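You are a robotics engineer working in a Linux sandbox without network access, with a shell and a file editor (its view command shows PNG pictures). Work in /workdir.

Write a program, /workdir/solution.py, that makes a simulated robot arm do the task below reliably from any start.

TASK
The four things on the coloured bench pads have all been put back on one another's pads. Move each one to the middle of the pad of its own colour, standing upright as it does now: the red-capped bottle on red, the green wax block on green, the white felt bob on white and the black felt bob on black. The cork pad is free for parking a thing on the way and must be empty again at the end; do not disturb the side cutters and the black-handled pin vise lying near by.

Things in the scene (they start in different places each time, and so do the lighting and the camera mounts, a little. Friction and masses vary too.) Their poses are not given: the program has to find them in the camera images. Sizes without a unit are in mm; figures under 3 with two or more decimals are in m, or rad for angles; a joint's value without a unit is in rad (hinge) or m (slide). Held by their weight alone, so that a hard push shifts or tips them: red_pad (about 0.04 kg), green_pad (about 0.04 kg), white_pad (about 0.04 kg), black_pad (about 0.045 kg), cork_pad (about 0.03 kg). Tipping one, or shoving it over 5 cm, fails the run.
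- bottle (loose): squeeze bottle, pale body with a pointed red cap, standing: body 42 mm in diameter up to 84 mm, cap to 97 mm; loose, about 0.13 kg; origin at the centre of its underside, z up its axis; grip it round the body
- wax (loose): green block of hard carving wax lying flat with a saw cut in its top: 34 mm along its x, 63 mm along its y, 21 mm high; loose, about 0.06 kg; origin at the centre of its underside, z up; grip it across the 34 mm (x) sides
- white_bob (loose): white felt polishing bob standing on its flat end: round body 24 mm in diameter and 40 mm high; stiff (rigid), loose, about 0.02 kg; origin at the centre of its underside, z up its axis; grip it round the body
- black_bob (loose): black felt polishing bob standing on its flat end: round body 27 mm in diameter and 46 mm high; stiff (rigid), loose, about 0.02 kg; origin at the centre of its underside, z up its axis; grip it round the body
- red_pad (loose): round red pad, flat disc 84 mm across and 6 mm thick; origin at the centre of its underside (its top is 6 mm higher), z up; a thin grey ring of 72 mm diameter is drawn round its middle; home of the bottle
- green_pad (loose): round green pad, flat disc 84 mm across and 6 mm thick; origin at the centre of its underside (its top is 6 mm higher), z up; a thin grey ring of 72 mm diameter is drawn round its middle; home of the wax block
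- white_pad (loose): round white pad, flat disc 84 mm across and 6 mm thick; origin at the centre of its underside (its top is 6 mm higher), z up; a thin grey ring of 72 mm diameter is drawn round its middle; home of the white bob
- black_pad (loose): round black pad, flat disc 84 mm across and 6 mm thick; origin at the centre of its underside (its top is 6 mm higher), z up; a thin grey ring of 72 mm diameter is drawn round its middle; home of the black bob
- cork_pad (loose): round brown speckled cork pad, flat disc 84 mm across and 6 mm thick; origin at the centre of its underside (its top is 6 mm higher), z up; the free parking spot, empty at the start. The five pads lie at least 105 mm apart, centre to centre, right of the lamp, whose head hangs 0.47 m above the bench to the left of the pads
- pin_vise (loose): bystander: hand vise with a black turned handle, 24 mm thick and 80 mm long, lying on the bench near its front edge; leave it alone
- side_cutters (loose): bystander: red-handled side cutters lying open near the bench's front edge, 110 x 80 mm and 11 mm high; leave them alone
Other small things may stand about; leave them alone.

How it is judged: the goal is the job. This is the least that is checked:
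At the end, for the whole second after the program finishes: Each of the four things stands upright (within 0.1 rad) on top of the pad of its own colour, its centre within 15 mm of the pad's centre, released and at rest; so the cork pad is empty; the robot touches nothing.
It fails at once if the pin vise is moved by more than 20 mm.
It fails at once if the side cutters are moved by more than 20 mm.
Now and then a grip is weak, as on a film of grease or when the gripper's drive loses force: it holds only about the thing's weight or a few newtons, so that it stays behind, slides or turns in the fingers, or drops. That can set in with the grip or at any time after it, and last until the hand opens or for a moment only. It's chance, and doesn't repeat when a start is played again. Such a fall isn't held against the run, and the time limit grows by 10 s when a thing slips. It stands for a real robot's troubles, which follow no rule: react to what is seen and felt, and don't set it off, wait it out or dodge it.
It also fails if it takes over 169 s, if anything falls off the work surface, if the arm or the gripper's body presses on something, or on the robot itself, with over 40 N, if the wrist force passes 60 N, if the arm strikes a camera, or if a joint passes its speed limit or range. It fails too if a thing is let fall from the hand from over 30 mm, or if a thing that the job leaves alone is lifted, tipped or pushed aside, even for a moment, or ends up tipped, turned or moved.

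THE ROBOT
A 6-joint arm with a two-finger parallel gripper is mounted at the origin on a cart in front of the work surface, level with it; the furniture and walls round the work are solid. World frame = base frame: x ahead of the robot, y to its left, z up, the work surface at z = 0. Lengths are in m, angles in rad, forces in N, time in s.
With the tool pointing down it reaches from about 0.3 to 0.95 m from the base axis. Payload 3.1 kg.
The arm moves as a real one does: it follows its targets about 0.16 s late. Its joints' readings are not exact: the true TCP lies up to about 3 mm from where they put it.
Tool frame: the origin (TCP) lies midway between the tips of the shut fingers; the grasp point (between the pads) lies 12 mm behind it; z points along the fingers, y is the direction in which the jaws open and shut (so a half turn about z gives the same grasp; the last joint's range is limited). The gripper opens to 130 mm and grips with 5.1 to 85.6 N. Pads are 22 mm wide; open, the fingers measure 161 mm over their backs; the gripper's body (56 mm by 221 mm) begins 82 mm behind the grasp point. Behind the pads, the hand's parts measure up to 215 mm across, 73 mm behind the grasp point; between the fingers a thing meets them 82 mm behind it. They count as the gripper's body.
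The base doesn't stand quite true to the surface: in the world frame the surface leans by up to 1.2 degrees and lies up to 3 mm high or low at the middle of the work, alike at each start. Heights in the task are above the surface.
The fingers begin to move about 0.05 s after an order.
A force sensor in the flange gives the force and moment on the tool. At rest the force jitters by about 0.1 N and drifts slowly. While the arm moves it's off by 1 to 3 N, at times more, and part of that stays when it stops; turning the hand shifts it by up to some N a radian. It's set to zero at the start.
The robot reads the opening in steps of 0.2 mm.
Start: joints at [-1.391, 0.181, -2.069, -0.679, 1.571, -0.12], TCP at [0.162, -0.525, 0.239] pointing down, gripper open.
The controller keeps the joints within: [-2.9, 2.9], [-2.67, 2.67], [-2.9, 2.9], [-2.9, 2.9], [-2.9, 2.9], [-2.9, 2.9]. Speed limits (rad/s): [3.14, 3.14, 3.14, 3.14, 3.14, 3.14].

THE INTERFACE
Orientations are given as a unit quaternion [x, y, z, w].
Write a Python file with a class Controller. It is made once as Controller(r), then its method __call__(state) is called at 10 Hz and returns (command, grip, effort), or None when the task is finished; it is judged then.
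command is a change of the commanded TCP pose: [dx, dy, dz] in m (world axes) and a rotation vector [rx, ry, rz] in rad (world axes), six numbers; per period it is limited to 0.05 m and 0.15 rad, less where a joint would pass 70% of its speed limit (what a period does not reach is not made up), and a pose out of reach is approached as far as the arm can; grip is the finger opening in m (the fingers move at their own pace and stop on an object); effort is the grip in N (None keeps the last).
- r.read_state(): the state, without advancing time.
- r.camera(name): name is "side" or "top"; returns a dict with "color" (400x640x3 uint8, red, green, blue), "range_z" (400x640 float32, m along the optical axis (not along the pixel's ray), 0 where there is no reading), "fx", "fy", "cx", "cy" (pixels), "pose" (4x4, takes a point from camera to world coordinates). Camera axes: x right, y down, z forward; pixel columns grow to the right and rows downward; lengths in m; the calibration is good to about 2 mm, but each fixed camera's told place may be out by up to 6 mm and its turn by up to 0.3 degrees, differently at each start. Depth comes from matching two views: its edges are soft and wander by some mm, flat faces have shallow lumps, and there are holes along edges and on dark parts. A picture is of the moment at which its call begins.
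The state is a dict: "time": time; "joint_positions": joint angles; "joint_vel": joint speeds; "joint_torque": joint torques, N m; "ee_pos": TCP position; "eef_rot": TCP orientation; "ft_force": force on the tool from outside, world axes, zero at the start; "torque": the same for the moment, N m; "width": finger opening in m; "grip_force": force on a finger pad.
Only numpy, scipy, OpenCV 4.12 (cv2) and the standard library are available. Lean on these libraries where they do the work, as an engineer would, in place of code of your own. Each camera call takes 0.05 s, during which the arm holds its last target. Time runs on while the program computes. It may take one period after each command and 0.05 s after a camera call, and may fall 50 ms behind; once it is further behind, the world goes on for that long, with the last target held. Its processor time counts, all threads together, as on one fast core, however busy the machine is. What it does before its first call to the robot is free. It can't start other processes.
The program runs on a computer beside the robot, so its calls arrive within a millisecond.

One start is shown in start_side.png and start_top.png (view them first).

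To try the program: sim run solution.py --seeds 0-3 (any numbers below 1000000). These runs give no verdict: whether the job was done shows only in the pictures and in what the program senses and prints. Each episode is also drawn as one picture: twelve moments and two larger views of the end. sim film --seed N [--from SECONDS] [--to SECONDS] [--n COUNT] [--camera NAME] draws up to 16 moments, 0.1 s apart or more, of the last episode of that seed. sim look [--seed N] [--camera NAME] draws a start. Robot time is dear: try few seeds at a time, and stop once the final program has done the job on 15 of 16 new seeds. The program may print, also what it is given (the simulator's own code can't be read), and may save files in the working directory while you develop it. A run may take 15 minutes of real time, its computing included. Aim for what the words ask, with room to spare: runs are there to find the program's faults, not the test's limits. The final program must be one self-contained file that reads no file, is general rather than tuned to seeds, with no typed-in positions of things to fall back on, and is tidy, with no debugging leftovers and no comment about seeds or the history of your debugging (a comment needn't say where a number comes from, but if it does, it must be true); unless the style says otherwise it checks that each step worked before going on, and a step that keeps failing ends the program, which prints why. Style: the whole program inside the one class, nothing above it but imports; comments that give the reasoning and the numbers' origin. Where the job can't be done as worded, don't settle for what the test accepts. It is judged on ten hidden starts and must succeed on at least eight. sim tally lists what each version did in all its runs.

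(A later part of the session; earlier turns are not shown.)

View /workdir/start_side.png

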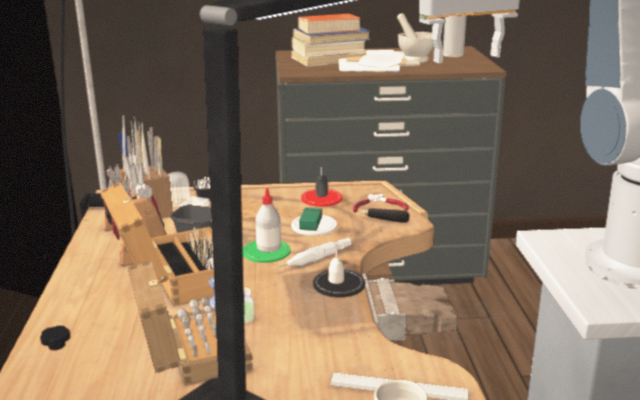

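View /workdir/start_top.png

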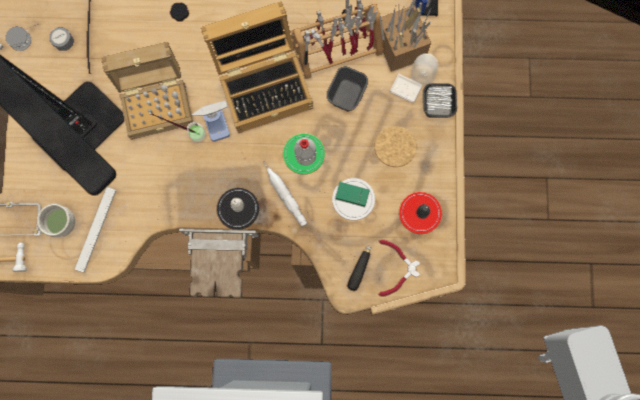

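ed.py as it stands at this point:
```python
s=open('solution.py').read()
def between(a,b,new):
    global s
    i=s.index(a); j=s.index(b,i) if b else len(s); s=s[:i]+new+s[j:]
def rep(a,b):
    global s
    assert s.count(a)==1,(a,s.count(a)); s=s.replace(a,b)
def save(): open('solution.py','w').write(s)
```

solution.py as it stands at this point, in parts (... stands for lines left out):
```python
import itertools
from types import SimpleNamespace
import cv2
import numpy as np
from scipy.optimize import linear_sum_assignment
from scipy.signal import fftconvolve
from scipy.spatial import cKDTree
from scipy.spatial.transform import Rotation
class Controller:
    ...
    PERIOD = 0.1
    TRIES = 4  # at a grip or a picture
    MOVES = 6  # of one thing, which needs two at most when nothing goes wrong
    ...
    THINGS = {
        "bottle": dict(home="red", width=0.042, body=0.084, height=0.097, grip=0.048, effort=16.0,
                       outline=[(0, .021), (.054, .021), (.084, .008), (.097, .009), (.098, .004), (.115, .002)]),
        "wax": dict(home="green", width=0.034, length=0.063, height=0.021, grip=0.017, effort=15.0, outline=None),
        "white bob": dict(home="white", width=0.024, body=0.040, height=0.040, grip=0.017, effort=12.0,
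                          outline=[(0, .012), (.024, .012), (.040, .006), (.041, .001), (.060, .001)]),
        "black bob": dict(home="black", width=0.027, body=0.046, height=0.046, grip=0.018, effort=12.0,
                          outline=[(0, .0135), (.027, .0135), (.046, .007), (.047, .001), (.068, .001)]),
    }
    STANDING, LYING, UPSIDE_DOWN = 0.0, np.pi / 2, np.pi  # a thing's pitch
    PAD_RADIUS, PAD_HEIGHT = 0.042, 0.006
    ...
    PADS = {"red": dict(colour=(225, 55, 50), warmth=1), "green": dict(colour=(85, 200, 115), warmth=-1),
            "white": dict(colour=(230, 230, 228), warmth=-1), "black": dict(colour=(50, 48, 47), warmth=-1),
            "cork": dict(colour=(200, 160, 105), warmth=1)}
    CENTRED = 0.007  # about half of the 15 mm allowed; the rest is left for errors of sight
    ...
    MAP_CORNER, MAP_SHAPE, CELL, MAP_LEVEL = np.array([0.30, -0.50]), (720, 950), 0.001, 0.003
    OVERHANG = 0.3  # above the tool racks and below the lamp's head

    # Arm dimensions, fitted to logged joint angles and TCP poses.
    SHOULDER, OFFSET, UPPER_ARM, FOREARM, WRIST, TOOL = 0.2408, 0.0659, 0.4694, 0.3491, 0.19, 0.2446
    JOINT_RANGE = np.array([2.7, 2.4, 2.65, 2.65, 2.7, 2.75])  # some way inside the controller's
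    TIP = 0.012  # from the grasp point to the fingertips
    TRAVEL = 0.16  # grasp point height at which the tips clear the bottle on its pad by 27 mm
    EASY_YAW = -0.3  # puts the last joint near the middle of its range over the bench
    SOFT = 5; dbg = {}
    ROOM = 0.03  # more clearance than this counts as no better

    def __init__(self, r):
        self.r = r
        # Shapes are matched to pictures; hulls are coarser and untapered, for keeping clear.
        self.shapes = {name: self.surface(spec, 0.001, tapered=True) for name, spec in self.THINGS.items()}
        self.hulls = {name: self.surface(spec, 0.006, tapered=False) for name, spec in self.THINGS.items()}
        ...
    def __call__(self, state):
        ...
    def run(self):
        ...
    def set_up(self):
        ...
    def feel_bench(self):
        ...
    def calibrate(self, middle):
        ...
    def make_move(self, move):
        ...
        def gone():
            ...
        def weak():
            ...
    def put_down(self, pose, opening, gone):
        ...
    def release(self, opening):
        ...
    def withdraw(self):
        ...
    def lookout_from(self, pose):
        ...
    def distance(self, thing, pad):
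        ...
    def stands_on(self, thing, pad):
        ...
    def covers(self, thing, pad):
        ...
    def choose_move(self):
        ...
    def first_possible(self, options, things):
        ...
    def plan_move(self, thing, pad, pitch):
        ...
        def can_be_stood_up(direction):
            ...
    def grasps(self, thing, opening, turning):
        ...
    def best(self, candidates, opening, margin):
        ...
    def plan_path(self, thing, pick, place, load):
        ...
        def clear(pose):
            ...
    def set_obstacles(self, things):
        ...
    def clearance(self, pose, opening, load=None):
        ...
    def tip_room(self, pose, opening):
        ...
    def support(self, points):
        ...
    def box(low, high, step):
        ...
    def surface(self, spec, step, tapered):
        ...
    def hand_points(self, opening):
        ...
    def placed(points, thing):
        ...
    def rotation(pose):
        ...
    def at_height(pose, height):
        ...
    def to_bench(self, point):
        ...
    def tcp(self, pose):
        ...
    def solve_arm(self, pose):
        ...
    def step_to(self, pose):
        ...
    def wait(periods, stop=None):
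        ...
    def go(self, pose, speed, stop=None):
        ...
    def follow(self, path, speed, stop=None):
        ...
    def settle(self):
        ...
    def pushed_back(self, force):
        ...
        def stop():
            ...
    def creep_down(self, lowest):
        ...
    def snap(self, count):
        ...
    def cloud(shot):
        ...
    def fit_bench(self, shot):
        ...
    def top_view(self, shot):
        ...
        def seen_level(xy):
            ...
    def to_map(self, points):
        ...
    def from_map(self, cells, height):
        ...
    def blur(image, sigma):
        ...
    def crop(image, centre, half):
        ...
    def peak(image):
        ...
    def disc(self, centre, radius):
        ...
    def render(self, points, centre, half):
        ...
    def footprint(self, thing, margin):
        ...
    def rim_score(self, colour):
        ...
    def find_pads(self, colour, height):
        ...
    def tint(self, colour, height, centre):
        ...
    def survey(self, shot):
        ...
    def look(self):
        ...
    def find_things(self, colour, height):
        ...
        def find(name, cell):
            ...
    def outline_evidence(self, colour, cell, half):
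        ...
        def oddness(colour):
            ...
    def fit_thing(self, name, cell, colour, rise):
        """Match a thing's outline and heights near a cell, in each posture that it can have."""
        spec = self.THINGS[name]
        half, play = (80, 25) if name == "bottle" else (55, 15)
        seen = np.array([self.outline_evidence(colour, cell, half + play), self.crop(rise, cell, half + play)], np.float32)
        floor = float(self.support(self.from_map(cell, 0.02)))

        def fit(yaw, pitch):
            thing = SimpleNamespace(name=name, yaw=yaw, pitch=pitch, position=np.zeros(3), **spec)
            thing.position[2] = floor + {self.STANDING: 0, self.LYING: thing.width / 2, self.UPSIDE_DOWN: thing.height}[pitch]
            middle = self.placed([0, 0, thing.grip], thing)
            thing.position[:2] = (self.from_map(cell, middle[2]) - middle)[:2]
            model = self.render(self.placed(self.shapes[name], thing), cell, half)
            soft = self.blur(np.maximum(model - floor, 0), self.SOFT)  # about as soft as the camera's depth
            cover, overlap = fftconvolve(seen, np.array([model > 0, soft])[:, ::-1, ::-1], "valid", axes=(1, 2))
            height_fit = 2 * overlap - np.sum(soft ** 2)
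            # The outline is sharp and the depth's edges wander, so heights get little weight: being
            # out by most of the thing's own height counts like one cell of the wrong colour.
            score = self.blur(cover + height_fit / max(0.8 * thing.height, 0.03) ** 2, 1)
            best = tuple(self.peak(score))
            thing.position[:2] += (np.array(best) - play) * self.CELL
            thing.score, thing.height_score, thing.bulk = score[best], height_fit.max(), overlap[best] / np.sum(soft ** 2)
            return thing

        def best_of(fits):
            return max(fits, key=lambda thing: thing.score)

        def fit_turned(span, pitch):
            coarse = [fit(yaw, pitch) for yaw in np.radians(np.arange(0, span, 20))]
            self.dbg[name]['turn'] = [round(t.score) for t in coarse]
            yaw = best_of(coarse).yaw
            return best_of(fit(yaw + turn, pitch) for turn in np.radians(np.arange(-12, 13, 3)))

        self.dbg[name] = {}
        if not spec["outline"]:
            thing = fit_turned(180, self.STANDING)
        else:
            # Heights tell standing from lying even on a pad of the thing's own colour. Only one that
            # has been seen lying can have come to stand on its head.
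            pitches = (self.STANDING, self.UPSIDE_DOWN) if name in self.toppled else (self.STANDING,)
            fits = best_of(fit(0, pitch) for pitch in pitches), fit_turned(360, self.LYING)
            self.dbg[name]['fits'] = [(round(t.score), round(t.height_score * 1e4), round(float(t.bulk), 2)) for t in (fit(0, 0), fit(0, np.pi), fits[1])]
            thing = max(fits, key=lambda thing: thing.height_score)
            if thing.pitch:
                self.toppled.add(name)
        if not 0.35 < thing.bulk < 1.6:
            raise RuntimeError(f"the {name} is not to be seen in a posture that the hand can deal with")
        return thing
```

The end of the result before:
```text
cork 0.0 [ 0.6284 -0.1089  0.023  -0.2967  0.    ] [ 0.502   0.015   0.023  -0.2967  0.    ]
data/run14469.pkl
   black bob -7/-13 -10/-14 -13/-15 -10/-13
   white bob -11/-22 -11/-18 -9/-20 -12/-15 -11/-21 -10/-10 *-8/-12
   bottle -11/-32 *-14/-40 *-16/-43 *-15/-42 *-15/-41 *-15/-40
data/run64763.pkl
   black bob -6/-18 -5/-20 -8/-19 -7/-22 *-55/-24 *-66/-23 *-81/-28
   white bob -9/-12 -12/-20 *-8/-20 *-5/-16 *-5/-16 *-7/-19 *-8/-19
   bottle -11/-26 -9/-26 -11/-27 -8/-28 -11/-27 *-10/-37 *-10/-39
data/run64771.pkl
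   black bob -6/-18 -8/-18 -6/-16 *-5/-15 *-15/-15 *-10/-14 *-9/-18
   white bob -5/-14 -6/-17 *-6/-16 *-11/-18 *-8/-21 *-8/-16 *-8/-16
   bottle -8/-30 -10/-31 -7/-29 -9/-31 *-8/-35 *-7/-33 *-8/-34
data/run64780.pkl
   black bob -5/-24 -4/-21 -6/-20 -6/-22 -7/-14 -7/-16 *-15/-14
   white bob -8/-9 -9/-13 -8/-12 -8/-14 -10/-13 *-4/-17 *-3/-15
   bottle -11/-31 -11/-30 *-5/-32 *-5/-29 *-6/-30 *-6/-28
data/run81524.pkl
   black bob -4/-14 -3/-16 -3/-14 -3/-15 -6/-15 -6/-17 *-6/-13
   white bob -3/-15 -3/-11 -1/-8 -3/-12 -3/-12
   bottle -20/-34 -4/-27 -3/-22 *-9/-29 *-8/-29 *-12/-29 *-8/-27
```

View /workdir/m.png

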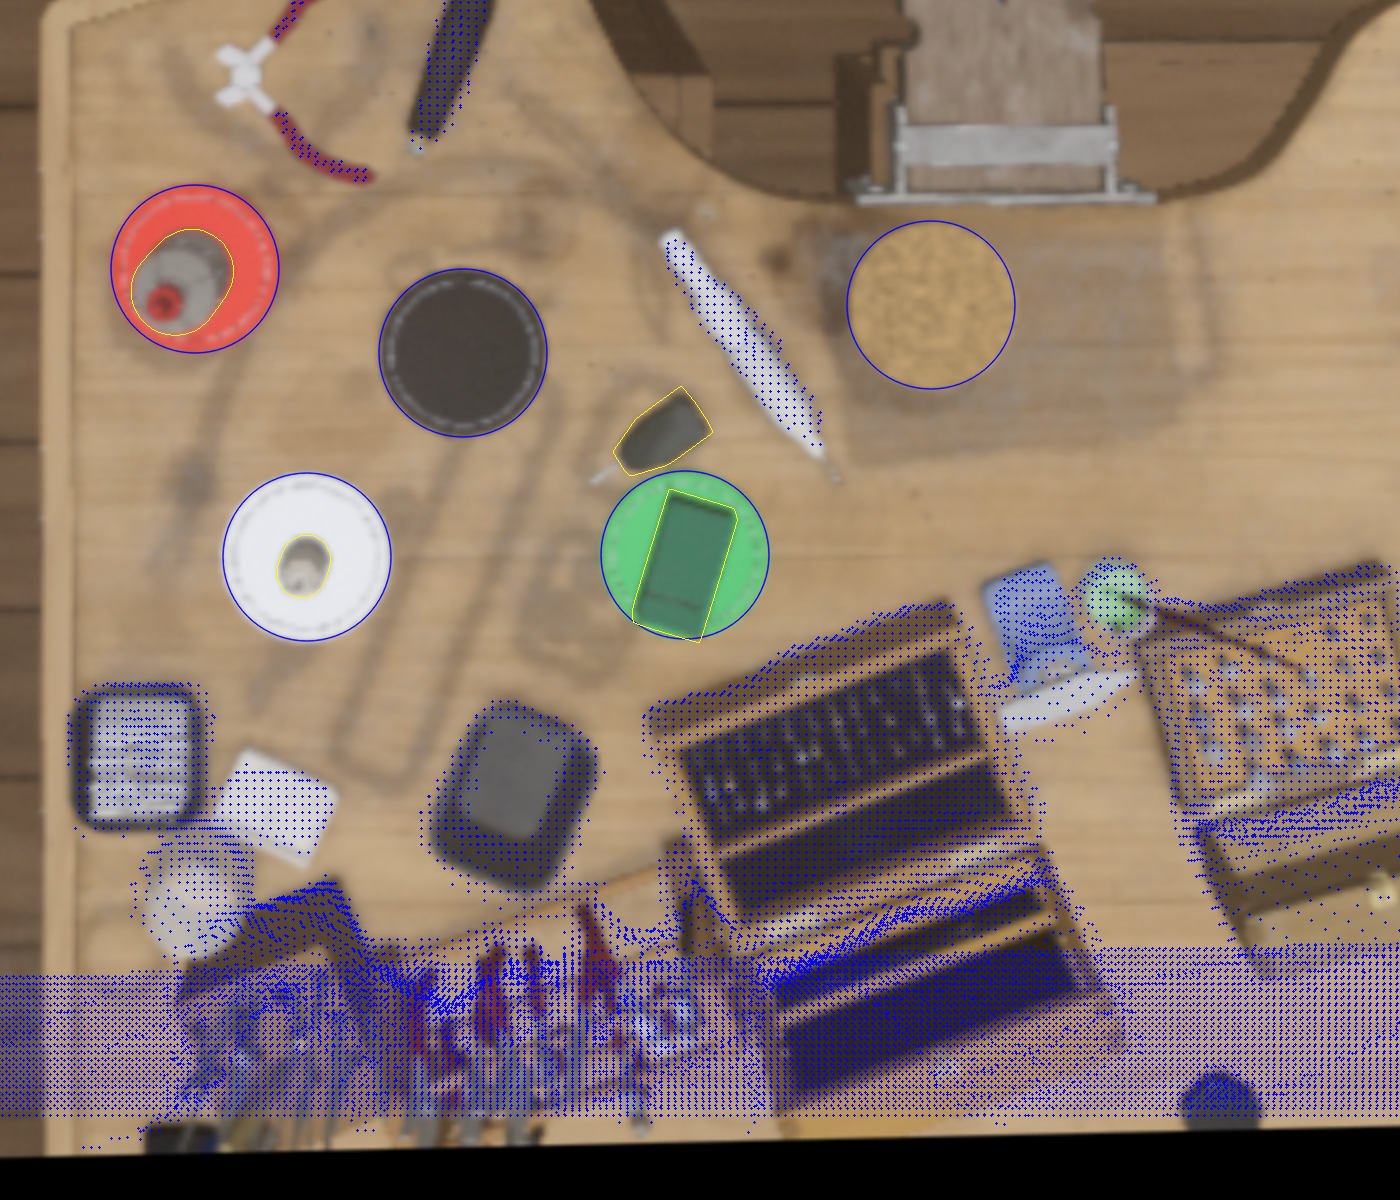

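```bash
cd /workdir; cat > ed10.py <<'E'
from ed import *
import ed,re
rep("    SOFT = 5; dbg = {}\n","")
rep("self.SOFT)","5)")
rep('''            coarse = [fit(yaw, pitch) for yaw in np.radians(np.arange(0, span, 20))]
''','')
rep("yaw = best_of(coarse).yaw","yaw = best_of(fit(yaw, pitch) for yaw in np.radians(np.arange(0, span, 20))).yaw")
ed.s=''.join(l for l in ed.s.splitlines(True) if 'self.dbg' not in l)
between("            # Heights tell standing from lying","            if thing.pitch:\n                self.toppled",'''            # Only a thing that has been seen lying can have been stood on its head.
            pitches = (self.STANDING, self.UPSIDE_DOWN) if name in self.toppled else (self.STANDING,)
            on_end, lying = best_of(fit(0, pitch) for pitch in pitches), fit_turned(360, self.LYING)
            # Heights tell these apart even on a pad of the thing's own colour. In logged pictures
            # the ratio was 0.92 or less for standing things, and 1.23 or more for lying ones.
            thing = lying if lying.height_score > 1.05 * on_end.height_score else on_end
''')
save()
E
python3 ed10.py; sed -i 's/,s.dbg\[name\])/)/' lay.txt; cat solution.py; awk 'length>120' solution.py | wc -l
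```

```bash
cd /workdir; time OPENBLAS_NUM_THREADS=1 python3 mc.py nd; (cat solution.py wrap.txt lay.txt; echo "LAY=[('white bob',(.60,-.205)),('black bob','here')]") > devlay.py; sim run devlay.py --seeds 5
```

```text
import itertools
from types import SimpleNamespace

import cv2
import numpy as np
from scipy.optimize import linear_sum_assignment
from scipy.signal import fftconvolve
from scipy.spatial import cKDTree
from scipy.spatial.transform import Rotation


class Controller:
    """Puts four things back on their own pads.

    The arm first feels the bench's height and shows its fingertips to the top camera, whose
    told pose may be out by more than a bob's radius. It then repeats: look, choose one move,
    make it. Every move is chosen from a fresh picture, so that the look checks the last move,
    and a thing that slipped, fell or toppled is just one more thing that is not home yet.

    Positions are (x, y, height above the bench). A hand pose is the grasp point followed by
    yaw and tilt; tilt turns the hand about the axis along which the jaws move.
    """

    PERIOD = 0.1
    TRIES = 4  # at a grip or a picture
    MOVES = 6  # of one thing, which needs two at most when nothing goes wrong

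    # Widths, body heights and heights are the task's. The outlines (height, radius) add the tapers,
    # the nozzle and the bobs' shanks, as measured in the side camera's pictures. The grip heights put
    # the pads on the straight part, and keep the nozzle 15 mm short of the palm.
    THINGS = {
        "bottle": dict(home="red", width=0.042, body=0.084, height=0.097, grip=0.048, effort=16.0,
                       outline=[(0, .021), (.054, .021), (.084, .008), (.097, .009), (.098, .004), (.115, .002)]),
        "wax": dict(home="green", width=0.034, length=0.063, height=0.021, grip=0.017, effort=15.0, outline=None),
        "white bob": dict(home="white", width=0.024, body=0.040, height=0.040, grip=0.017, effort=12.0,
                          outline=[(0, .012), (.024, .012), (.040, .006), (.041, .001), (.060, .001)]),
        "black bob": dict(home="black", width=0.027, body=0.046, height=0.046, grip=0.018, effort=12.0,
                          outline=[(0, .0135), (.027, .0135), (.046, .007), (.047, .001), (.068, .001)]),
    }
    STANDING, LYING, UPSIDE_DOWN = 0.0, np.pi / 2, np.pi  # a thing's pitch
    PAD_RADIUS, PAD_HEIGHT = 0.042, 0.006
    # Rough colours as the top camera shows them, and whether that is warmer than the bench's wood.
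    PADS = {"red": dict(colour=(225, 55, 50), warmth=1), "green": dict(colour=(85, 200, 115), warmth=-1),
            "white": dict(colour=(230, 230, 228), warmth=-1), "black": dict(colour=(50, 48, 47), warmth=-1),
            "cork": dict(colour=(200, 160, 105), warmth=1)}
    CENTRED = 0.007  # about half of the 15 mm allowed; the rest is left for errors of sight

    # The top view is resampled to a map of 1 mm cells (rows along x, columns along y) on the
    # level half-way up the pads. It spans the arm's reach ahead and takes in the lamp's head.
    MAP_CORNER, MAP_SHAPE, CELL, MAP_LEVEL = np.array([0.30, -0.50]), (720, 950), 0.001, 0.003
    OVERHANG = 0.3  # above the tool racks and below the lamp's head

    # Arm dimensions, fitted to logged joint angles and TCP poses.
    SHOULDER, OFFSET, UPPER_ARM, FOREARM, WRIST, TOOL = 0.2408, 0.0659, 0.4694, 0.3491, 0.19, 0.2446
    JOINT_RANGE = np.array([2.7, 2.4, 2.65, 2.65, 2.7, 2.75])  # some way inside the controller's
    TIP = 0.012  # from the grasp point to the fingertips
    TRAVEL = 0.16  # grasp point height at which the tips clear the bottle on its pad by 27 mm
    EASY_YAW = -0.3  # puts the last joint near the middle of its range over the bench
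    ROOM = 0.03  # more clearance than this counts as no better

    def __init__(self, r):
        self.r = r
        # Shapes are matched to pictures; hulls are coarser and untapered, for keeping clear.
        self.shapes = {name: self.surface(spec, 0.001, tapered=True) for name, spec in self.THINGS.items()}
        self.hulls = {name: self.surface(spec, 0.006, tapered=False) for name, spec in self.THINGS.items()}
        self.toppled = set()
        self.hands = {}
        self.camera_shift = np.zeros(3)
        self.bench = np.zeros(3)  # its world height is bench @ (x, y, 1)
        self.opening, self.effort = 0.13, 15.0
        self.steps = self.run()

    def __call__(self, state):
        self.state = state
        try:
            return next(self.steps), self.opening, self.effort
        except StopIteration:
            return None
        except RuntimeError as reason:
            print(f"Stopped at {state['time']:.0f} s: {reason}")
            return None

    # ------------------------------------------------------------------ the job

    def run(self):
        """The whole job, as a generator of one command per period."""
        yield from self.set_up()
        moves = dict.fromkeys(self.THINGS, 0)
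        while not all(self.stands_on(thing, thing.home) for thing in self.things):
            move = self.choose_move()
            name = move.thing.name
            moves[name] += 1
            if moves[name] > self.MOVES:
                raise RuntimeError(f"the {name} is still not home after {self.MOVES} moves")
            print(f"{self.state['time']:5.1f} s: {name} to the {move.pad} pad{', lying' if move.pitch else ''}")
            trouble = yield from self.make_move(move)
            if trouble:
                print(f"         {trouble}")
            yield from self.withdraw()
            yield from self.look()
            thing = next(thing for thing in self.things if thing.name == name)
            if not self.stands_on(thing, move.pad):
                print(f"         the {name} is {'toppled' if thing.pitch else 'upright'}, "
                      f"{1000 * self.distance(thing, move.pad):.0f} mm from the middle of that pad")
        print(f"Done at {self.state['time']:.0f} s; mm from the pads' middles: " + ", ".join(
            f"{thing.name} {1000 * self.distance(thing, thing.home):.0f}" for thing in self.things))

    def set_up(self):
        """Survey the bench, and tie what the camera sees to where the arm goes."""
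        x_axis = Rotation.from_quat(self.state["eef_rot"]).apply([1, 0, 0])
        self.target = np.array(self.state["ee_pos"]), Rotation.from_quat(self.state["eef_rot"])
        shot = self.snap(8)
        self.seen_bench = self.fit_bench(shot)
        self.survey(shot)
        # The camera gives the bench's lean well; its height is taken as zero until it is felt.
        middle = np.mean(list(self.pads.values()), axis=0)
        self.bench = np.r_[self.seen_bench[:2], -self.seen_bench[:2] @ middle]
        # The arm starts outside the camera's view of the bench, so it goes back there to look.
        self.pose = np.r_[self.to_bench(self.state["ee_pos"]) + [0, 0, self.TIP], np.arctan2(x_axis[1], x_axis[0]), 0]
        self.lookout = self.pose[:3].copy()
        yield from self.feel_bench()
        yield from self.calibrate(middle)
        self.survey(shot)

    def feel_bench(self):
        """Touch the empty cork pad, since depth readings leave the height unsure by 10 mm."""
        spot = self.pads["cork"]
        level = self.PAD_HEIGHT + self.TIP
        poses = [np.r_[spot, level - 0.008, yaw, 0] for yaw in np.arange(-1.8, 1.3, 0.25)]
        self.set_obstacles(self.things)
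        pose = max(poses, key=lambda pose: self.clearance(pose, 0) - 0.001 * abs(pose[3] - self.EASY_YAW))
        self.opening = 0.0
        yield from self.go(self.at_height(pose, self.TRAVEL), 0.45)
        yield from self.settle()
        # Bench and arm may each be 3 mm out, and the lean adds a little.
        yield from self.go(self.at_height(pose, level + 0.011), 0.15)
        if not (yield from self.creep_down(level - 0.009)):
            raise RuntimeError("the fingertips found no cork pad where the camera showed it")
        error = self.pose[2] - level
        self.bench[2] += error
        self.pose[2] -= error
        yield from self.go(self.at_height(pose, self.TRAVEL), 0.25)

    def calibrate(self, middle):
        """Show the shut fingertips to the top camera and shift the camera by the error seen."""
        # Grey fingers stand out best against bare wood; take the bare spot nearest the middle.
        bare = (np.abs(self.floor) < 0.005) & (np.linalg.norm(self.backdrop - self.wood, axis=2) < 45)
        for thing in self.things:
            bare &= ~self.footprint(thing, 10)
        cells = np.argwhere(cv2.distanceTransform(bare.astype(np.uint8), cv2.DIST_L2, 3) > 25)
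        if not len(cells):
            raise RuntimeError("no bare patch of bench to show the fingers against")
        cell = cells[np.argmin(np.linalg.norm(cells - self.to_map(np.r_[middle, 0]), axis=1))]
        spot = self.from_map(cell, self.TRAVEL)
        # At a tilt of 0.8 rad the tips stand about 20 mm out from behind the gripper's body.
        yield from self.go(np.r_[spot, np.arctan2(spot[1], spot[0]), 0.8], 0.25)
        yield from self.settle()
        for _ in range(self.TRIES):
            yield from self.wait(2)
            tip = self.to_bench(self.state["ee_pos"])
            fingers = Rotation.from_quat(self.state["eef_rot"]).apply(
                self.box((-0.011, -0.0105, -0.04), (0.011, 0.0105, 0), 0.0007)) + tip
            colour, _ = self.top_view(self.snap(3))
            centre = np.round(self.to_map(tip)).astype(int)
            model = self.blur(self.render(fingers, centre, 60) > 0, 1.5)[42:-42, 42:-42]
            colour = self.crop(colour, centre, 40)
            warmth = colour[..., 0] - colour[..., 2]
            grey = np.clip(1 - warmth / (self.wood[0] - self.wood[2]), 0, None).astype(np.float32)
            score = cv2.matchTemplate(grey, model, cv2.TM_CCOEFF_NORMED)
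            if score.max() > 0.8:
                seen = self.from_map(centre + self.peak(score) - 22, 0) - self.from_map(centre, 0)
                self.camera_shift[:2] -= seen[:2] * (1 - tip[2] / self.eye[2])
                return
        raise RuntimeError("the top camera could not find the fingertips")

    def make_move(self, move):
        """Carry out one planned move. Returns what went wrong, if anything did."""
        thing = move.thing
        self.opening, self.effort = move.opening, thing.effort
        yield from self.go(self.at_height(move.pick, self.TRAVEL), 0.45)
        yield from self.wait(2)

        def gone():
            return self.state["width"] < thing.width - 0.004

        def weak():
            return gone() or self.state["grip_force"] < 0.6 * thing.effort

        for _ in range(self.TRIES):
            if not (yield from self.go(move.pick, 0.1, self.pushed_back(8.0))):
                return "the fingers met something on the way down"
            yield from self.settle()
            # Closing over three periods lets the first finger ease the thing to the middle. The jaws
            # are sent only 6 mm further, so that they don't snap at a thing that is falling out.
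            for self.opening in np.linspace(move.opening, thing.width - 0.006, 4)[1:]:
                yield from self.wait(1)
            yield from self.wait(3)
            held = self.state["width"]
            if abs(held - thing.width) > 0.004:
                yield from self.release(move.opening)
                return f"the fingers closed to {1000 * held:.0f} mm, which is not the {thing.name}'s width"
            # The wait is for the arm, which lags, to finish the lift.
            if (yield from self.go(move.path[0], 0.08, weak)) and (yield from self.wait(3, weak)):
                break
            # Still over the place it came from: put it back. If it went back smoothly it is where
            # it was and can be gripped anew; otherwise it has to be looked for.
            print("         the grip gave way on lifting")
            trouble = yield from self.put_down(move.pick, move.opening, gone)
            if trouble:
                return trouble
        else:
            return "the grip kept giving way"
        # From here on the nearest safe place is the goal, and the path allows for sliding.
        if (yield from self.follow(move.path, 0.13, gone)):
            yield from self.wait(3, gone)
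        return (yield from self.put_down(move.place, move.opening, gone))

    def put_down(self, pose, opening, gone):
        """Lower by feel, as the thing may hang lower than it was gripped, and let go.
        Returns what went wrong, if anything did."""
        near, pushed = self.at_height(pose, min(pose[2] + 0.004, self.pose[2])), self.pushed_back(4.0)
        if not gone() and (yield from self.go(near, 0.05, lambda: pushed() or gone())):
            yield from self.creep_down(pose[2] - 0.003)
        trouble = None
        if gone():
            trouble = "it slipped out of the fingers"
        elif self.pose[2] > pose[2] + 0.006:
            trouble = f"it touched down {1000 * (self.pose[2] - pose[2]):.0f} mm early"
        yield self.step_to(self.pose)
        yield from self.release(opening)
        return trouble

    def release(self, opening):
        for self.opening in np.linspace(self.state["width"], opening, 4)[1:]:
            yield from self.wait(1)
        yield from self.wait(2)

    def withdraw(self):
        """Rise straight up, then leave the camera's view."""
        yield from self.go(self.at_height(self.pose, max(self.TRAVEL, self.pose[2])), 0.2)
        yield from self.go(self.lookout_from(self.pose), 0.45)

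    def lookout_from(self, pose):
        """Where the arm waits during a look. The hand keeps its yaw as far as the last joint allows."""
        return np.r_[self.lookout, np.clip(pose[3], -2.0, 0.5), 0]

    # ------------------------------------------------------------------ planning

    def distance(self, thing, pad):
        return np.linalg.norm(thing.position[:2] - self.pads[pad])

    def stands_on(self, thing, pad):
        return not thing.pitch and self.distance(thing, pad) < self.CENTRED

    def covers(self, thing, pad):
        """Whether a thing is in the way of another that is to go on this pad."""
        points = self.placed(self.hulls[thing.name], thing)
        return np.linalg.norm(points[:, :2] - self.pads[pad], axis=1).min() < 0.03

    def choose_move(self):
        """Send a thing home if its pad is free; otherwise park one to free a pad."""
        # Fallen things come first, as they may roll. Then the wax, which can't topple, so
        # it is the one to be parked and handled twice where there is a choice.
        astray = sorted((thing for thing in self.things if not self.stands_on(thing, thing.home)),
                        key=lambda thing: (not thing.pitch, self.support(thing.position), thing.name != "wax"))
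        options = [(thing, thing.home, self.STANDING) for thing in astray]
        options += [(thing, "cork", self.STANDING) for thing in astray if thing.pitch or
                    any(other is not thing and self.covers(thing, other.home) for other in astray)]
        # One move turns a thing by a right angle at most. One that is upside down, or that lies
        # where a slanted hand can't get at it, is first laid flat in a handier way.
< truncated lines 271-574 >
..."fy"], np.ones_like(depth)])
        return (rays * depth[..., None]) @ shot["pose"][:3, :3].T + shot["pose"][:3, 3]

    def fit_bench(self, shot):
        """The bench's plane as the top camera sees it, fitted with a narrowing band."""
        points = self.cloud(shot).reshape(-1, 3)
        cells = (points[:, :2] - self.MAP_CORNER) / self.CELL
        points = points[np.all((cells > 0) & (cells < self.MAP_SHAPE), axis=1)]
        terms, plane = np.c_[points[:, :2], np.ones(len(points))], np.zeros(3)
        for band in (0.025, 0.012, 0.008, 0.005, 0.004, 0.004):
            near = np.abs(terms @ plane - points[:, 2]) < band
            plane = np.linalg.lstsq(terms[near], points[near, 2], rcond=None)[0]
        return plane

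    def top_view(self, shot):
        """Colour and height above the bench for each cell of the map."""
        def seen_level(xy):
            return xy @ self.seen_bench[:2] + self.seen_bench[2]

        points, known = self.cloud(shot), shot["range_z"] > 0
        height = np.where(known, points[..., 2] - seen_level(points[..., :2]), 0).astype(np.float32)
        height = np.where(known, height, self.blur(height, 2) / np.maximum(self.blur(known, 2), 1e-6))
        turn, eye = shot["pose"][:3, :3], shot["pose"][:3, 3]
        self.eye = eye - [0, 0, seen_level(eye[:2])] + self.camera_shift
        xy = np.dstack(np.indices(self.MAP_SHAPE)) * self.CELL + self.MAP_CORNER - self.camera_shift[:2]
        rays = (np.dstack([xy, seen_level(xy) + self.MAP_LEVEL]) - eye) @ turn
        pixels = (rays[..., :2] / rays[..., 2:] * [shot["fx"], shot["fy"]] + [shot["cx"], shot["cy"]]).astype(np.float32)
        # What is out of the picture is taken to be as tall as the tool racks.
        return (cv2.remap(shot["color"], pixels, None, cv2.INTER_LINEAR),
                cv2.remap(height, pixels, None, cv2.INTER_LINEAR, borderValue=0.2))

    def to_map(self, points):
        """The cells in which the camera sees these points."""
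        scale = (self.eye[2] - self.MAP_LEVEL) / (self.eye[2] - points[..., 2:])
        return (self.eye[:2] + (points[..., :2] - self.eye[:2]) * scale - self.MAP_CORNER) / self.CELL

    def from_map(self, cells, height):
        """The points at a given height that the camera sees in these cells."""
        height = np.asarray(height, float)[..., None]
        scale = (self.eye[2] - height) / (self.eye[2] - self.MAP_LEVEL)
        xy = self.eye[:2] + (cells * self.CELL + self.MAP_CORNER - self.eye[:2]) * scale
        return np.concatenate([xy, height], axis=-1)

    @staticmethod
    def blur(image, sigma):
        return cv2.GaussianBlur(image.astype(np.float32), (0, 0), sigma)

    @staticmethod
    def crop(image, centre, half):
        return cv2.getRectSubPix(image, (2 * half + 1, 2 * half + 1), (float(centre[1]), float(centre[0])))

    @staticmethod
    def peak(image):
        return np.array(np.unravel_index(np.argmax(image), image.shape))

    def disc(self, centre, radius):
        cell = np.round((centre - self.MAP_CORNER) / self.CELL * 16).astype(int)
        mask = np.zeros(self.MAP_SHAPE, np.uint8)
        return cv2.circle(mask, cell[::-1].tolist(), round(radius / self.CELL * 16), 1, -1, shift=4) > 0

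    def render(self, points, centre, half):
        """The heights that these points would show in a square of the map round a cell."""
        cells = np.clip(np.round(self.to_map(points) - centre).astype(int) + half, 0, 2 * half)
        image = np.zeros((2 * half + 1, 2 * half + 1), np.float32)
        np.maximum.at(image, tuple(cells.T), np.maximum(points[:, 2], 1e-4).astype(np.float32))
        return cv2.morphologyEx(image, cv2.MORPH_CLOSE, np.ones((3, 3)))

    def footprint(self, thing, margin):
        """The cells that a thing hides, widened by a margin in cells."""
        cells = np.round(self.to_map(self.placed(self.hulls[thing.name], thing))[:, ::-1]).astype(np.int32)
        outline, mask = cv2.convexHull(cells), np.zeros(self.MAP_SHAPE, np.uint8)
        return cv2.polylines(cv2.fillConvexPoly(mask, outline, 1), [outline], True, 1, 2 * margin) > 0

    def rim_score(self, colour):
        """How fully each cell is ringed by a change of hue at a pad's radius: 1 for a disc warmer
        than the wood, -1 for a cooler one. Faint edges count nearly as much as strong ones,
        since the cork differs from the wood only a little."""
        offsets = np.mgrid[-47:48, -47:48].astype(np.float32)
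        radius = np.maximum(np.hypot(*offsets), 1)
        ring = np.exp(-0.5 * (radius - self.PAD_RADIUS / self.CELL) ** 2)
        red, _, blue = cv2.split(self.blur(colour, 1) + 10)
        slopes = np.array(np.gradient((red - blue) / (red + blue)))
        slopes /= np.hypot(*slopes) + 0.002
        return fftconvolve(slopes, offsets / radius * ring / ring.sum(), "same", axes=(1, 2)).sum(axis=0)

    def find_pads(self, colour, height):
        """Match the pads to the ten best circles, by colour, rim and height together."""
        score = self.rim_score(colour)
        nominal = np.array([pad["colour"] for pad in self.PADS.values()])
        warmth = np.array([pad["warmth"] for pad in self.PADS.values()])
        centres, costs = [], []
        for _ in range(10):
            cell = self.peak(np.abs(score))
            centres.append(cell * self.CELL + self.MAP_CORNER)
            border = self.disc(centres[-1], 0.039) & ~self.disc(centres[-1], 0.028)
            tint = self.tint(colour, height, centres[-1])
            # A tenth of the rim missing, or 3 mm of height, weighs as much as 30 steps of colour.
            costs.append(np.linalg.norm(nominal - tint, axis=1) + 300 * (1 - warmth * score[tuple(cell)])
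                         + 1e4 * abs(np.median(height[border]) - self.PAD_HEIGHT))
            score[self.disc(centres[-1], 0.06)] = 0
        costs = np.transpose(costs)
        rows, order = linear_sum_assignment(costs)
        if costs[rows, order].max() > 220:
            raise RuntimeError("the five pads were not all found")
        self.pads = {name: centres[i] for name, i in zip(self.PADS, order)}

    def tint(self, colour, height, centre):
        """A pad's colour, from the lowest fifth inside its ring, which no thing is covering."""
        inside = self.disc(centre, 0.033)
        heights = height[inside]
        return np.median(colour[inside][heights <= np.percentile(heights, 20)], axis=0)

    def survey(self, shot):
        """Find the pads and the things in the first picture, and keep the rest as scenery."""
        colour, height = self.top_view(shot)
        self.find_pads(colour, height)
        self.wood = np.median(colour[np.abs(height) < 0.003], axis=0)
        self.inland = cv2.distanceTransform((height > -0.012).astype(np.uint8), cv2.DIST_L2, 3) * self.CELL
        # The bottle leans out past its pad in the picture, so the things are found once with only
        # the pads wiped from the scenery, and again with their own outlines wiped as well.
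        loose = np.any([self.disc(centre, 0.05) for centre in self.pads.values()], axis=0)
        for _ in range(2):
            self.bare_colour, self.bare_height = np.where(loose[..., None], self.wood, colour), np.where(loose, 0, height)
            self.find_things(colour, height)
            loose |= np.any([self.footprint(thing, 12) for thing in self.things], axis=0)
        # The camera sees only tops. All is taken to be solid down to the bench, but for the lamp's
        # overhanging head, which is taken to be 30 mm thick. Round the head, depth runs softly
        # down to the bench; those readings are of nothing.
        heights = np.where(self.bare_height > self.OVERHANG, self.bare_height, self.blur(self.bare_height, 2))
        # The side cutters are too thin to show in the depth, but their red handles give them away.
        red = (self.bare_colour[..., 0] > 1.8 * self.bare_colour[..., 1]) & (heights > -0.005)
        heights = np.where(red, np.maximum(heights, 0.011), heights)[::4, ::4]
        nearby = cv2.dilate(heights, np.ones((11, 11)))
        raised = (heights > 0.008) & ((nearby < self.OVERHANG) | (heights > nearby - 0.04))  # 8 mm clears the lumps
        tops = self.from_map(4 * np.argwhere(raised), heights[raised])
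        # Thin tools stick up from the tall racks, where the depth smooths them away.
        solid = tops[:, 2] < self.OVERHANG
        tops[solid, 2] += np.clip(tops[solid, 2] - 0.07, 0, 0.05)
        depths = np.where(solid, tops[:, 2], 0.03)
        self.scenery = cKDTree(np.vstack([tops[depths >= drop] - [0, 0, drop] for drop in np.arange(0, self.OVERHANG, 0.01)]))

    def look(self):
        """Find the pads, which a knock may have shifted, and the things anew."""
        for tries_left in reversed(range(self.TRIES)):
            yield from self.wait(2)
            colour, height = self.top_view(self.snap(4))
            for name, centre in self.pads.items():
                cell = np.round((centre - self.MAP_CORNER) / self.CELL)
                score = self.PADS[name]["warmth"] * self.rim_score(self.crop(colour, cell, 80))[50:-50, 50:-50]
                if score.max() > 0.5:
                    self.pads[name] = (cell + self.peak(score) - 30) * self.CELL + self.MAP_CORNER
            try:
                return self.find_things(colour, height)
            except RuntimeError:
                if not tries_left:
                    raise

    def find_things(self, colour, height):
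        """Find each thing, wherever it stands or lies, by what differs from the empty bench."""
        self.backdrop, self.floor = self.bare_colour.copy(), self.bare_height.copy()
        for name, centre in self.pads.items():
            pad = self.disc(centre, self.PAD_RADIUS)
            self.backdrop[pad], self.floor[pad] = self.tint(colour, height, centre), self.PAD_HEIGHT
            if name != "cork":
                self.backdrop[self.disc(centre, 0.037) & ~self.disc(centre, 0.035)] = 150  # the grey ring
        # Depth flickers at the edges of the bench and of tall scenery.
        steady = (self.inland > 0.005) & (cv2.dilate(self.floor, np.ones((9, 9))) < 0.035)
        rise = np.where(steady, height - self.floor, 0).astype(np.float32)
        colour = colour.copy()
        self.things = []

        def find(name, cell):
            self.things.append(self.fit_thing(name, cell, colour, rise))
            hidden = self.footprint(self.things[-1], 6)
            rise[hidden], colour[hidden] = 0, self.backdrop[hidden]

        # The bottle is by far the bulkiest, and the wax the only green one. Of the two
        # bumps that are then left, the darker is the black bob.
        find("bottle", self.peak(self.blur(rise, 16)))
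        find("wax", self.peak(self.blur(rise * (colour[..., 1] > 1.15 * colour[..., 0]), 10)))
        bumps, cells = self.blur(rise, 6), []
        for _ in range(2):
            cells.append(self.peak(bumps))
            cv2.circle(bumps, cells[-1][::-1].tolist(), 30, 0, -1)
        cells.sort(key=lambda cell: np.median(self.crop(colour, cell, 5)))
        find("black bob", cells[0])
        find("white bob", cells[1])

    def outline_evidence(self, colour, cell, half):
        """Round a cell that shows a thing: 1 where the colour is not the empty bench's, -1 where
        it is, and 0 where the thing would look like the bench anyway."""
        # Edges and rings are blurred over about 3 mm, so any colour that near counts as the bench's.
        backdrop, near = self.crop(self.backdrop, cell, half), cv2.getStructuringElement(cv2.MORPH_ELLIPSE, (7, 7))
        low, high = cv2.erode(backdrop, near), cv2.dilate(backdrop, near)

        def oddness(colour):
            return np.linalg.norm(colour - np.clip(colour, low, high), axis=2)

        expected = oddness(np.median(self.crop(colour, cell, 6), axis=(0, 1)))
        contrast = np.clip(expected, 12, 80)
        odd = np.minimum(oddness(self.crop(colour, cell, half)) / contrast, 1)
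        return odd - (1 - odd) * np.minimum(expected / 30, 1)

    def fit_thing(self, name, cell, colour, rise):
        """Match a thing's outline and heights near a cell, in each posture that it can have."""
        spec = self.THINGS[name]
        half, play = (80, 25) if name == "bottle" else (55, 15)
        seen = np.array([self.outline_evidence(colour, cell, half + play), self.crop(rise, cell, half + play)], np.float32)
        floor = float(self.support(self.from_map(cell, 0.02)))

        def fit(yaw, pitch):
            thing = SimpleNamespace(name=name, yaw=yaw, pitch=pitch, position=np.zeros(3), **spec)
            thing.position[2] = floor + {self.STANDING: 0, self.LYING: thing.width / 2, self.UPSIDE_DOWN: thing.height}[pitch]
            middle = self.placed([0, 0, thing.grip], thing)
            thing.position[:2] = (self.from_map(cell, middle[2]) - middle)[:2]
            model = self.render(self.placed(self.shapes[name], thing), cell, half)
            soft = self.blur(np.maximum(model - floor, 0), 5)  # about as soft as the camera's depth
            cover, overlap = fftconvolve(seen, np.array([model > 0, soft])[:, ::-1, ::-1], "valid", axes=(1, 2))
            height_fit = 2 * overlap - np.sum(soft ** 2)
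            # The outline is sharp and the depth's edges wander, so heights get little weight: being
            # out by most of the thing's own height counts like one cell of the wrong colour.
            score = self.blur(cover + height_fit / max(0.8 * thing.height, 0.03) ** 2, 1)
            best = tuple(self.peak(score))
            thing.position[:2] += (np.array(best) - play) * self.CELL
            thing.score, thing.height_score, thing.bulk = score[best], height_fit.max(), overlap[best] / np.sum(soft ** 2)
            return thing

        def best_of(fits):
            return max(fits, key=lambda thing: thing.score)

        def fit_turned(span, pitch):
            yaw = best_of(fit(yaw, pitch) for yaw in np.radians(np.arange(0, span, 20))).yaw
            return best_of(fit(yaw + turn, pitch) for turn in np.radians(np.arange(-12, 13, 3)))

        if not spec["outline"]:
            thing = fit_turned(180, self.STANDING)
        else:
            # Only a thing that has been seen lying can have been stood on its head.
            pitches = (self.STANDING, self.UPSIDE_DOWN) if name in self.toppled else (self.STANDING,)
            on_end, lying = best_of(fit(0, pitch) for pitch in pitches), fit_turned(360, self.LYING)
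            # Heights tell these apart even on a pad of the thing's own colour. In logged pictures
            # the ratio was 0.92 or less for standing things, and 1.23 or more for lying ones.
            thing = lying if lying.height_score > 1.05 * on_end.height_score else on_end
            if thing.pitch:
                self.toppled.add(name)
        if not 0.35 < thing.bulk < 1.6:
            raise RuntimeError(f"the {name} is not to be seen in a posture that the hand can deal with")
        return thing
11
```

```text
n 96 moves [ 0  0  0  0  0 68 28] tilted [90  6] max plan s 0.7 lift [0.101 0.116 0.141]
d 168 moves [ 0  0  0  0  0 16 95 49  4] tilted [59 98 11] max plan s 1.3 lift [0.101 0.109 0.141]
(2, 5, 0, 0.5, np.float64(0.101), 'no room for the hand to move any of: wax | wax [ 0.52 -0.03] 1.1')
(3, 5, 0, 0.5, np.float64(0.066), 'no room for the hand to move any of: black bob | black bob [ 0.45 -0.3 ] 1.8')
(3, 6, 0, 0.5, np.float64(0.101), 'no room for the hand to move any of: black bob | black bob [ 0.54 -0.25] 1.0')
(4, 4, 0, 0.6, np.float64(0.075), 'no room for the hand to move any of: bottle, wax | bottle [ 0.61 -0.15] 4.2')
seed 5: ran (30.35 s, 20.3 s of it while the program computed)
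  peaks (forces smoothed over 0.04 s; joint_speed as a share of its limit): {'wrist_N': 7.03, 'joint_speed': 0.46}
  printed:
    cannot lay white bob
    cannot lay black bob
    Stopped at 9 s: no room for the hand to move any of: black bob, white bob, wax, bottle
    log 43339 shift [ 0.  -0.9  0. ] bench [ 0.002  -0.0094  0.0013] at middle 4.1
seed 5 drawn, picture: /workdir/pics/film_22_5.png
1 run

real	2m20.712s
user	8m42.505s
sys	0m5.363s
```

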